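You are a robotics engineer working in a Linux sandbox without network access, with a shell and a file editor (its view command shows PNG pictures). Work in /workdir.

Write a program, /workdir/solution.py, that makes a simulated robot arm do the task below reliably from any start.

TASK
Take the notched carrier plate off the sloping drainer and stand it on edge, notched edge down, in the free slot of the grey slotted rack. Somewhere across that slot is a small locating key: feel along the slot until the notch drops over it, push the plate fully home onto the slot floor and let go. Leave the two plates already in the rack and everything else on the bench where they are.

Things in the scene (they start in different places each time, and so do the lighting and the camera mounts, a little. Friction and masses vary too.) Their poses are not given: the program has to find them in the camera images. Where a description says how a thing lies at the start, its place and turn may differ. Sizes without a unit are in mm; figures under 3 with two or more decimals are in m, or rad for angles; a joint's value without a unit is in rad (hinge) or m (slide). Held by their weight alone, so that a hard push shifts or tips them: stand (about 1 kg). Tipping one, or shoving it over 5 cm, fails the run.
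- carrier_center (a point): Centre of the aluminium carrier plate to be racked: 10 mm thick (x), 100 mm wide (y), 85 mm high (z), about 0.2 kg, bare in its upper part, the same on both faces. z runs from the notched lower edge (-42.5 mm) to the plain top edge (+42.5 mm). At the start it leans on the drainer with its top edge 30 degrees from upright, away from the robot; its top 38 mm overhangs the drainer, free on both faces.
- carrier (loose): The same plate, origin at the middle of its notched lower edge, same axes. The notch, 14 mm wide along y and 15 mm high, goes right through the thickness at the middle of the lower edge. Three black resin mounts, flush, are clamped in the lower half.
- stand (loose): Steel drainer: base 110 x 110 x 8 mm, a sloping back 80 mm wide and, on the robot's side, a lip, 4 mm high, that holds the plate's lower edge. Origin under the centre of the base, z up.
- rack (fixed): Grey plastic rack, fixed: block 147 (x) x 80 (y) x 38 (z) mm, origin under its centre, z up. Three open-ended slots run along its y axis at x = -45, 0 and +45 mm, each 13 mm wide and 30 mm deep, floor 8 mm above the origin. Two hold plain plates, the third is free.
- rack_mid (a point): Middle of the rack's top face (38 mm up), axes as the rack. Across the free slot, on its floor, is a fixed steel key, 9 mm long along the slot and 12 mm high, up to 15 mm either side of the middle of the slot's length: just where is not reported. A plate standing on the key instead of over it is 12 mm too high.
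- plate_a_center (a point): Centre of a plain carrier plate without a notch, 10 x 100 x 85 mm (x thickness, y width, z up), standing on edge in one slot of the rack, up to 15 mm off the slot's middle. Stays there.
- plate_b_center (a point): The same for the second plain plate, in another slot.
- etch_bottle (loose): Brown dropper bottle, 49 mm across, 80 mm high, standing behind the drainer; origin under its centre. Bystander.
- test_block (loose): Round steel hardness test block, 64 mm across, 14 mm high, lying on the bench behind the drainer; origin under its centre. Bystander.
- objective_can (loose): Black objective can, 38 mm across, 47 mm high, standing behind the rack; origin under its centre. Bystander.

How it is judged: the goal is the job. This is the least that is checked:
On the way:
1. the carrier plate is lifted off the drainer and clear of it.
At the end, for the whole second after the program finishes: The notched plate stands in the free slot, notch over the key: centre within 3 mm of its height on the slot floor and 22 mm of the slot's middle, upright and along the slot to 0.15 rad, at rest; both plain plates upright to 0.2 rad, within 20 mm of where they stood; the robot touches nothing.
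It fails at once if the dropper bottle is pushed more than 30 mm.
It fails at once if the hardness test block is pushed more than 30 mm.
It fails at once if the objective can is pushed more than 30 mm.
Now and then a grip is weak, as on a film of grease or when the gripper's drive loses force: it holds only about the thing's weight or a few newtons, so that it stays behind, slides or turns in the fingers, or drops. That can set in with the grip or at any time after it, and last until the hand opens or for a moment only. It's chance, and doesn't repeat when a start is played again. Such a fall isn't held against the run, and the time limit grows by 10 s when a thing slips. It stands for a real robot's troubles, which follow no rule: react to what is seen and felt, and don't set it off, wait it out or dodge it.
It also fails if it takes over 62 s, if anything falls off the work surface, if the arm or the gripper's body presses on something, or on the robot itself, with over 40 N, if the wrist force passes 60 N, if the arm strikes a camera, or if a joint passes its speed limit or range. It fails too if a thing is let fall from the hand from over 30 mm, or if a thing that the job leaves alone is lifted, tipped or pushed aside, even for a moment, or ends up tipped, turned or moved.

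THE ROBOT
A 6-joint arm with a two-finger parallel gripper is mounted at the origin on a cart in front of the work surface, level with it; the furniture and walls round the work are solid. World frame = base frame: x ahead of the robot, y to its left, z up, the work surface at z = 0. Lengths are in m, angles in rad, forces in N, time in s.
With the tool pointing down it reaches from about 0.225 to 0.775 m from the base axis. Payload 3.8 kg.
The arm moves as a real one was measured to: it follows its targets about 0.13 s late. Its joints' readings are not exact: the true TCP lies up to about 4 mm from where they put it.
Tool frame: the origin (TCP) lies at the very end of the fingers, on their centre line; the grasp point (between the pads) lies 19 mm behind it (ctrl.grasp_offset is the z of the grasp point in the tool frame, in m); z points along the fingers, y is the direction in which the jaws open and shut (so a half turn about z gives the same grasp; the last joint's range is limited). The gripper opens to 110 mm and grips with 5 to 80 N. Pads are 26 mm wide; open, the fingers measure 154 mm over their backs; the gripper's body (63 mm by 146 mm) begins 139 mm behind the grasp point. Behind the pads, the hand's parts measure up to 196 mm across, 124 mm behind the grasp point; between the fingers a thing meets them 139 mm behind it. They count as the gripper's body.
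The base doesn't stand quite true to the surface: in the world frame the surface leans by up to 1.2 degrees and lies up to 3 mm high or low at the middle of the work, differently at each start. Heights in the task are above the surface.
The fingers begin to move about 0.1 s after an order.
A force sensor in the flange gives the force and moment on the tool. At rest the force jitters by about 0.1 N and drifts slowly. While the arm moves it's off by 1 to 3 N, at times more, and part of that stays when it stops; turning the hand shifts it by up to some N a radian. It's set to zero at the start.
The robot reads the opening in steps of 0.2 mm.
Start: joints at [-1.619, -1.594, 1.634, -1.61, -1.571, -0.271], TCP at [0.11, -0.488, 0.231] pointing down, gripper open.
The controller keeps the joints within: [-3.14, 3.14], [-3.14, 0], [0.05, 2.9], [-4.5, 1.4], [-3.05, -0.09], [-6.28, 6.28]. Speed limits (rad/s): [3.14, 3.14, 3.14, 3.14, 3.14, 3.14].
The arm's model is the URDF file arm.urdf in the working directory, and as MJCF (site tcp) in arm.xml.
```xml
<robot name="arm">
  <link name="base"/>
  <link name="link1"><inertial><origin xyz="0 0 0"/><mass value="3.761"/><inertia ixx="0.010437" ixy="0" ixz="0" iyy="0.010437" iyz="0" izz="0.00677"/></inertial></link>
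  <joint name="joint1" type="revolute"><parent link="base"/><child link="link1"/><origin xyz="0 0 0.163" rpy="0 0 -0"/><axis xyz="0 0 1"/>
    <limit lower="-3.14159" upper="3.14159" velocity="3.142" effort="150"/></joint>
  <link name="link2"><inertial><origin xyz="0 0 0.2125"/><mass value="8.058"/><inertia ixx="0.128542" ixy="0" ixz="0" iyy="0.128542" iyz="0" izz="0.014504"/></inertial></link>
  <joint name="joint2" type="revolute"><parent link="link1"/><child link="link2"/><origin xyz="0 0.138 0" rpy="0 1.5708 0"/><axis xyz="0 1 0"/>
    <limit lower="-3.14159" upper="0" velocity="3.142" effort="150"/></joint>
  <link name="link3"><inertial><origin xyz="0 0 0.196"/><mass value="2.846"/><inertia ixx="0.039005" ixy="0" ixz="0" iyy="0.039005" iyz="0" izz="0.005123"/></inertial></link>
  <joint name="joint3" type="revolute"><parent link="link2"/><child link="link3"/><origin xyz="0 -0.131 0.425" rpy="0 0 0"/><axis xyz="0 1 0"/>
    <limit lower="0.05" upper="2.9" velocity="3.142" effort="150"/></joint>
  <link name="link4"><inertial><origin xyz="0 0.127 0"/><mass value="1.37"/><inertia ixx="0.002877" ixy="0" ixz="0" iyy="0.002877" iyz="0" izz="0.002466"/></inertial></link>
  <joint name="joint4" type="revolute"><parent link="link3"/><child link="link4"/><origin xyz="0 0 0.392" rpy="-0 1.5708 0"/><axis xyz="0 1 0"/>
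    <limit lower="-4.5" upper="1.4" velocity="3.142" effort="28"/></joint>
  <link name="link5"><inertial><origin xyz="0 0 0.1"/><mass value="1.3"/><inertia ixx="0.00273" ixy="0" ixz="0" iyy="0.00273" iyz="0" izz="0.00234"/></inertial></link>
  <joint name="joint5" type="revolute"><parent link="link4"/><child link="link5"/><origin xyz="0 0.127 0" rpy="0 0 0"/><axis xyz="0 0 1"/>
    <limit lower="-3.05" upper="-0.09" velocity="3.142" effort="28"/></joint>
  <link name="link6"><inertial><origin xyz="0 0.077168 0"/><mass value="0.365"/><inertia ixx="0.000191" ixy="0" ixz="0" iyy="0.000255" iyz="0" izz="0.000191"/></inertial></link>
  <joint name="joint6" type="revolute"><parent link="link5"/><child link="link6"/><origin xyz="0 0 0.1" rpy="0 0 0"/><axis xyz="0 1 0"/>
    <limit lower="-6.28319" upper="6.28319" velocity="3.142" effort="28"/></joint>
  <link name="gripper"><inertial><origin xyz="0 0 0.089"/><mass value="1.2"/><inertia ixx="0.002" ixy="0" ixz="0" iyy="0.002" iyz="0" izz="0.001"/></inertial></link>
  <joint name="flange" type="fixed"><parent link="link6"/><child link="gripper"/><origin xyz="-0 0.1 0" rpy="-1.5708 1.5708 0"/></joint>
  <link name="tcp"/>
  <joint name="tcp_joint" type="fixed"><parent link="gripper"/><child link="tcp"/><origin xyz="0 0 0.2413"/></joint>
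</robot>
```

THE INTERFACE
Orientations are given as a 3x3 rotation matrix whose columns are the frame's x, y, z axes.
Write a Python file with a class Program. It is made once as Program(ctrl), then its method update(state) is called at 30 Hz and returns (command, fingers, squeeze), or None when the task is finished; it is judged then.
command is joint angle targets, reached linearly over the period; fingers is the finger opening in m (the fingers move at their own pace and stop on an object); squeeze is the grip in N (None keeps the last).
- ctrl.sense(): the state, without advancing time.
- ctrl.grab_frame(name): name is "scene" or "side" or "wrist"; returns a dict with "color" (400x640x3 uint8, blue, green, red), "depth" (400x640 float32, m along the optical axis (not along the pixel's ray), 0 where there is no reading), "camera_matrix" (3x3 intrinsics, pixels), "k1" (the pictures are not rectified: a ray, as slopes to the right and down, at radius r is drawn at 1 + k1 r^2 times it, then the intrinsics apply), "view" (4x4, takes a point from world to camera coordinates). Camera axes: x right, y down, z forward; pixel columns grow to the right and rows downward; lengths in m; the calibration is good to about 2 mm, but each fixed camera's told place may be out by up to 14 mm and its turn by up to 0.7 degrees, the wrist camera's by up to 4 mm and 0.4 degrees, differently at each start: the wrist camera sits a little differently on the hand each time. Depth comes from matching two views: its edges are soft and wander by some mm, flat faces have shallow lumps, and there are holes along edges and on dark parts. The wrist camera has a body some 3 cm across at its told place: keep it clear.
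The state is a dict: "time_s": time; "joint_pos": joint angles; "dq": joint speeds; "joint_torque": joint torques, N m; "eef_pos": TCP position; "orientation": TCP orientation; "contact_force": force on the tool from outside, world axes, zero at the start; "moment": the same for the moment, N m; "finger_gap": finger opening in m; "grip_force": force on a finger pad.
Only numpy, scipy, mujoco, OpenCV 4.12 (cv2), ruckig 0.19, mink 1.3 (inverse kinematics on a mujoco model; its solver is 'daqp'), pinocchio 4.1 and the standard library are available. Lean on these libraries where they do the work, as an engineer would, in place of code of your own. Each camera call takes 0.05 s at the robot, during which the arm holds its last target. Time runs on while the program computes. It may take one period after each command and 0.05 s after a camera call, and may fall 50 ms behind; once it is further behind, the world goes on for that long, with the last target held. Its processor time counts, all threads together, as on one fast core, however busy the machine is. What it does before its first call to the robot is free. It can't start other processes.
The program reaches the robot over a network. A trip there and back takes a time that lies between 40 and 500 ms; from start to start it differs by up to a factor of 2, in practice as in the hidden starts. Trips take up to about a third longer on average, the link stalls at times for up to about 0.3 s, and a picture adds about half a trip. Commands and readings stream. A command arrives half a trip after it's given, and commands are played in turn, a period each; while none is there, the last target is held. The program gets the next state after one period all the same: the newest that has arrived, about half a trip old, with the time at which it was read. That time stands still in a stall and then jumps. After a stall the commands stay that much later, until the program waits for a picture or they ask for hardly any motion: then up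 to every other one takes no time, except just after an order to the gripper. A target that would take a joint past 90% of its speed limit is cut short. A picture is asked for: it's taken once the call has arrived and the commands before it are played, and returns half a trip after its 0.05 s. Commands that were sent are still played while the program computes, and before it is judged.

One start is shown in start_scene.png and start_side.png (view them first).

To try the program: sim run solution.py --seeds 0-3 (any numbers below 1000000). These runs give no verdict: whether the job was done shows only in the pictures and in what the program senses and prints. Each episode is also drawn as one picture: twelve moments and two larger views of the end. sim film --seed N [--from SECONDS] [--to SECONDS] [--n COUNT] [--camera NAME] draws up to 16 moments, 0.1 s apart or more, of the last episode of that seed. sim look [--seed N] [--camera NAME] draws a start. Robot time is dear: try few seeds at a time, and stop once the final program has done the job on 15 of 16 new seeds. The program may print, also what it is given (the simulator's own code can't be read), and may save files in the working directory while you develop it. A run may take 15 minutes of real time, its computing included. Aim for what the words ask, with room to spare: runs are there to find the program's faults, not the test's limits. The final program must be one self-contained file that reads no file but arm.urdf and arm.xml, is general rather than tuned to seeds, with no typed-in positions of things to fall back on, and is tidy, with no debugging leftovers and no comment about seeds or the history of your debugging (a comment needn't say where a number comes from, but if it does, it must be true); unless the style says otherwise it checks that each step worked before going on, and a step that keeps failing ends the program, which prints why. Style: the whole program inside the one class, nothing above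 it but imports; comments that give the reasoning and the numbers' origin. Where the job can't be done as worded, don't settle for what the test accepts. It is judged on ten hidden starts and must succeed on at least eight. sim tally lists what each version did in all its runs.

View /workdir/start_scene.png

View /workdir/start_side.png

```bash
cd /workdir; ls -la; cat arm.xml; sim --help; sim run --help; sim look --help; sim film --help; nproc; python -c "import matplotlib; print(1)"
```

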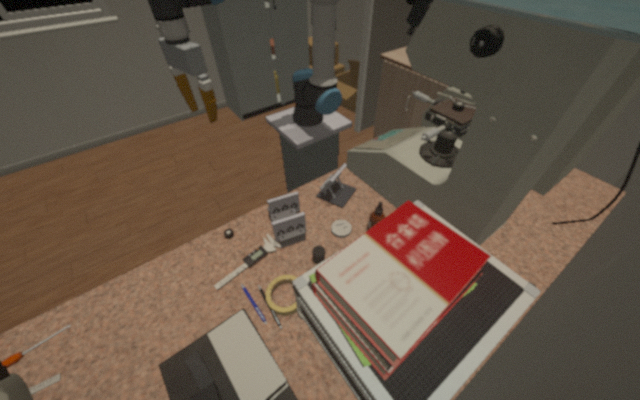

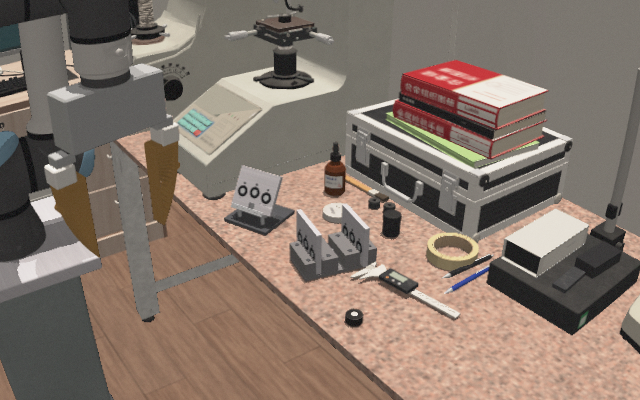

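```text
total 856
drwxr-xr-x  3 agent agent   4096 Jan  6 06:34 .
drwxr-xr-x 23 root  root    4096 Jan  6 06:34 ..
-rw-r--r--  1 agent agent   2853 Jan  1  1970 arm.urdf
-rw-r--r--  1 agent agent   1907 Jan  1  1970 arm.xml
drwxr-xr-x  2 agent agent   4096 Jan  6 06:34 pics
-rw-r--r--  1 agent agent 421523 Jan  1  1970 start_scene.png
-rw-r--r--  1 agent agent 432124 Jan  1  1970 start_side.png
<mujoco model="arm">
  <compiler angle="radian" eulerseq="XYZ"/>
  <worldbody>
    <body name="link1" pos="0 0 0.163" euler="0 0 -0">
      <joint name="joint1" axis="0 0 1" range="-3.14159 3.14159" armature="2.93"/>
      <inertial pos="0 0 0" mass="3.761" fullinertia="0.010437 0.010437 0.00677 0 0 0"/>
      <body name="link2" pos="0 0.138 0" euler="0 1.5708 0">
        <joint name="joint2" axis="0 1 0" range="-3.14159 0" armature="2.94"/>
        <inertial pos="0 0 0.2125" mass="8.058" fullinertia="0.128542 0.128542 0.014504 0 0 0"/>
        <body name="link3" pos="0 -0.131 0.425" euler="0 0 0">
          <joint name="joint3" axis="0 1 0" range="0.05 2.9" armature="2.6"/>
          <inertial pos="0 0 0.196" mass="2.846" fullinertia="0.039005 0.039005 0.005123 0 0 0"/>
          <body name="link4" pos="0 0 0.392" euler="-0 1.5708 0">
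            <joint name="joint4" axis="0 1 0" range="-4.5 1.4" armature="0.307"/>
            <inertial pos="0 0.127 0" mass="1.37" fullinertia="0.002877 0.002877 0.002466 0 0 0"/>
            <body name="link5" pos="0 0.127 0" euler="0 0 0">
              <joint name="joint5" axis="0 0 1" range="-3.05 -0.09" armature="0.302"/>
              <inertial pos="0 0 0.1" mass="1.3" fullinertia="0.00273 0.00273 0.00234 0 0 0"/>
              <body name="link6" pos="0 0 0.1" euler="0 0 0">
                <joint name="joint6" axis="0 1 0" range="-6.28319 6.28319" armature="0.292"/>
                <inertial pos="0 0.077168 0" mass="0.365" fullinertia="0.000191 0.000255 0.000191 0 0 0"/>
                <body name="gripper" pos="-0 0.1 0" euler="-1.5708 1.5708 0">
                  <inertial pos="0 0 0.089" mass="1.2" diaginertia="0.002 0.002 0.001"/>
                  <site name="tcp" pos="0 0 0.2413"/>
                </body>
              </body>
            </body>
          </body>
        </body>
      </body>
    </body>
  </worldbody>
</mujoco>usage: sim [-h] {run,look,film,tally} ...

positional arguments:
  {run,look,film,tally}

options:
  -h, --help            show this help message and exit
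usage: sim run [-h] [--seeds SEEDS] [--film] program

positional arguments:
  program

options:
  -h, --help     show this help message and exit
  --seeds SEEDS
  --film
usage: sim look [-h] [--seed SEED] [--camera CAMERA]

options:
  -h, --help       show this help message and exit
  --seed SEED
  --camera CAMERA
usage: sim film [-h] [--seed SEED] [--from START] [--to STOP] [--n N]
                [--camera CAMERA]

options:
  -h, --help       show this help message and exit
  --seed SEED
  --from START
  --to STOP
  --n N
  --camera CAMERA
4
Traceback (most recent call last):
  File "<string>", line 1, in <module>
    import matplotlib; print(1)
    ^^^^^^^^^^^^^^^^^
ModuleNotFoundError: No module named 'matplotlib'
```

```bash
cd /workdir; for s in 1 2 3 4 5 6; do sim look --seed $s --camera side; done; sim look --seed 1 --camera wrist; sim look --seed 1; ls pics
```

```text
picture: /workdir/pics/look_1.png
picture: /workdir/pics/look_2.png
picture: /workdir/pics/look_3.png
picture: /workdir/pics/look_4.png
picture: /workdir/pics/look_5.png
picture: /workdir/pics/look_6.png
picture: /workdir/pics/look_7.png
picture: /workdir/pics/look_8.png
look_1.png
look_2.png
look_3.png
look_4.png
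look_5.png
look_6.png
look_7.png
look_8.png
```

```bash
cd /workdir; python -c "
import cv2,numpy as np
im=[cv2.imread(f'pics/look_{i}.png') for i in range(1,9)]
print([i.shape for i in im])
im=[cv2.resize(i,(640,400)) for i in im]
cv2.imwrite('m.png',np.vstack([np.hstack(im[i:i+2]) for i in range(0,8,2)]))"
```

View /workdir/m.png

```text
[(400, 640, 3), (400, 640, 3), (400, 640, 3), (400, 640, 3), (400, 640, 3), (400, 640, 3), (400, 640, 3), (400, 640, 3)]
```

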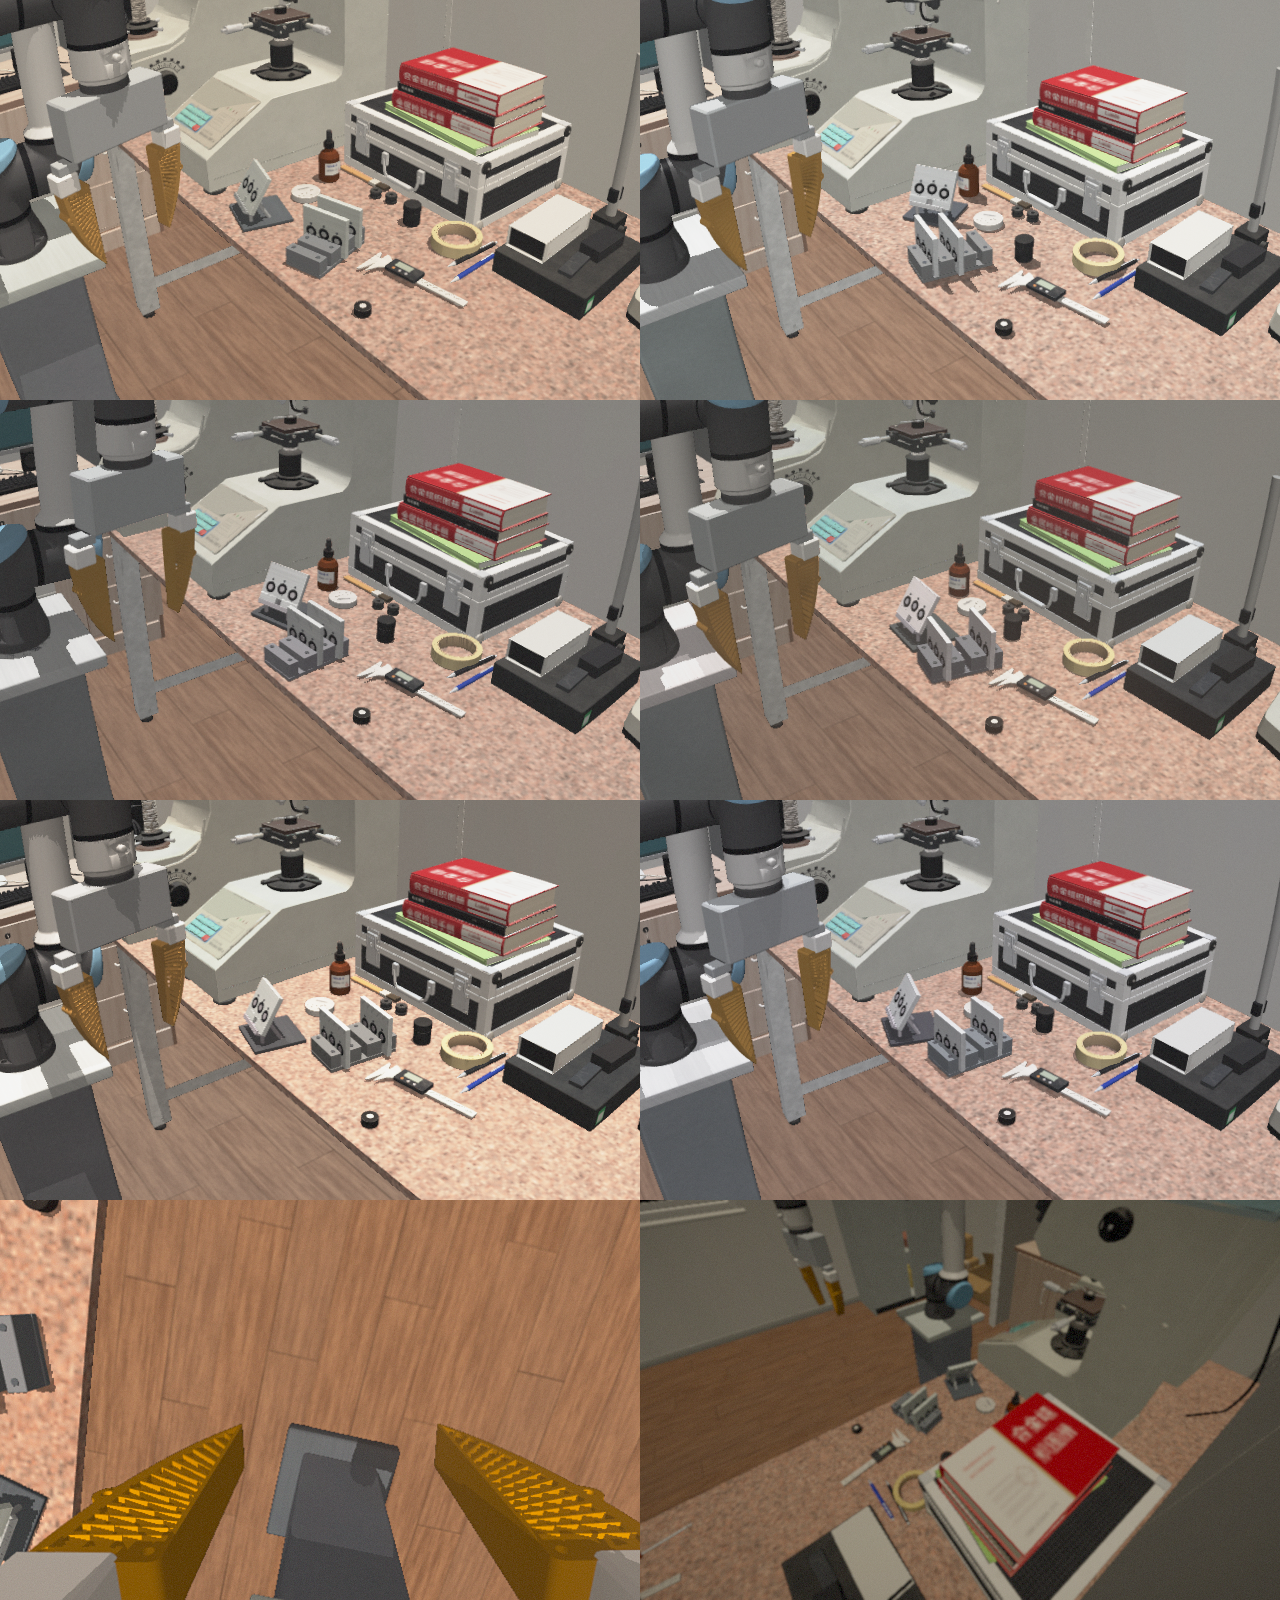

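```bash
cd /workdir; mkdir -p d; cat > cap0.py <<'E'
import numpy as np, pickle, time
class Program:
    def __init__(s,c):
        s.c=c
    def update(s,st):
        out={'st':st}
        print(st, s.c.grasp_offset, [a for a in dir(s.c) if not a.startswith('_')])
        for n in ('scene','side','wrist'):
            out[n]=s.c.grab_frame(n); print(s.c.sense()['time_s'])
        pickle.dump(out,open('/workdir/d/start.pkl','wb'))
        return None
E
sim run cap0.py --seeds 1; cat > v0.py <<'E'
import pickle,numpy as np,cv2
np.set_printoptions(precision=4,suppress=True)
o=pickle.load(open('d/start.pkl','rb'))
def cloud(f):
    K=f['camera_matrix'];v,u=np.mgrid[:400,:640]
    x=(u-K[0,2])/K[0,0];y=(v-K[1,2])/K[1,1];a,b=x,y
    for i in range(8):
        s=1+f['k1']*(a*a+b*b);a=x/s;b=y/s
    d=f['depth'];P=np.stack([a*d,b*d,d],-1);T=np.linalg.inv(f['view'])
    return P@T[:3,:3].T+T[:3,3]
ims=[]
for n in ('scene','side','wrist'):
    f=o[n];print(n,f.keys(),f['camera_matrix'],f['k1'],np.linalg.inv(f['view']),sep='\n')
    P=cloud(f);ok=f['depth']>0;P=P[ok];C=f['color'][ok]
    im=np.zeros((700,700,3),np.uint8);h=im.copy()
    m=(P[:,2]>-.05);P=P[m];C=C[m];i=np.argsort(P[:,2]);P=P[i];C=C[i]
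    r=((1.2-P[:,0])*500).astype(int);c=((.7-P[:,1])*500).astype(int);m=(r>=0)&(r<700)&(c>=0)&(c<700)
    im[r[m],c[m]]=C[m];h[r[m],c[m]]=cv2.applyColorMap(np.clip(P[m,2]*500+10,0,255).astype(np.uint8)[:,None],cv2.COLORMAP_TURBO)[:,0]
    ims.append(np.hstack([im,h]))
T=np.eye(4);T[:3,:3]=o['st']['orientation'];T[:3,3]=o['st']['eef_pos']
print(np.linalg.inv(T)@np.linalg.inv(o['wrist']['view']))
cv2.imwrite('m.png',np.vstack(ims[:2]))
E
python v0.py
```

View /workdir/m.png

```text
seed 1: ran (1.66 s)
  peaks (forces smoothed over 0.04 s; joint_speed as a share of its limit): {'wrist_N': 0.02, 'joint_speed': 0.0}
  printed:
    {'time_s': 0.0, 'joint_pos': array([-1.619304, -1.594296,  1.6338  , -1.610304, -1.5708  , -0.271296]), 'dq': array([-0.00103604,  0.00050322, -0.00181231, -0.00033469,  0.0027164 ,
            0.00164056]), 'joint_torque': array([  0.47654336, -23.43337564, -24.53352673,  -2.8607782 ,
             0.09063881,   0.04402135]), 'eef_pos': array([ 0.11048371, -0.48763978,  0.23110148]), 'orientation': array([[-2.20949892e-01,  9.75285161e-01, -3.84699320e-06],
           [ 9.75285161e-01,  2.20949892e-01, -3.49077567e-06],
           [-2.55450898e-06, -4.52320189e-06, -1.00000000e+00]]), 'contact_force': array([0., 0., 0.]), 'moment': array([0.01221145, 0.0081405 , 0.00460141]), 'grip_force': 0.0, 'finger_gap': 0.1104} -0.0189 ['MotionError', 'grab_frame', 'grasp_offset', 'sense']
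    0.1083
    0.225
    0.3333
1 run
scene
dict_keys(['color', 'depth', 'camera_matrix', 'k1', 'view'])
[[275.709    0.     323.7497]
 [  0.     275.709  199.7375]
 [  0.       0.       1.    ]]
-0.006927912624557091
[[ 0.6022  0.5739 -0.555   1.0652]
 [ 0.7983 -0.4379  0.4135 -0.6495]
 [-0.0057 -0.692  -0.7219  0.6737]
 [ 0.      0.      0.      1.    ]]
side
dict_keys(['color', 'depth', 'camera_matrix', 'k1', 'view'])
[[650.0918   0.     317.7775]
 [  0.     650.0918 197.7049]
 [  0.       0.       1.    ]]
-0.26745034258760525
[[ 0.7879 -0.3319  0.5187 -0.1186]
 [-0.6154 -0.3928  0.6834 -1.2315]
 [-0.0231 -0.8576 -0.5137  0.7243]
 [ 0.      0.      0.      1.    ]]
wrist
dict_keys(['color', 'depth', 'camera_matrix', 'k1', 'view'])
[[408.6977   0.     323.8622]
 [  0.     408.6977 197.1595]
 [  0.       0.       1.    ]]
-0.02137176665803132
[[-0.9753 -0.2136 -0.0568  0.1398]
 [-0.221   0.9441  0.2446 -0.5666]
 [ 0.0014  0.2511 -0.968   0.4515]
 [ 0.      0.      0.      1.    ]]
[[-0.0001  0.968   0.2511 -0.0835]
 [-1.      0.0003 -0.0013  0.0111]
 [-0.0014 -0.2511  0.968  -0.2204]
 [ 0.      0.      0.      1.    ]]
```

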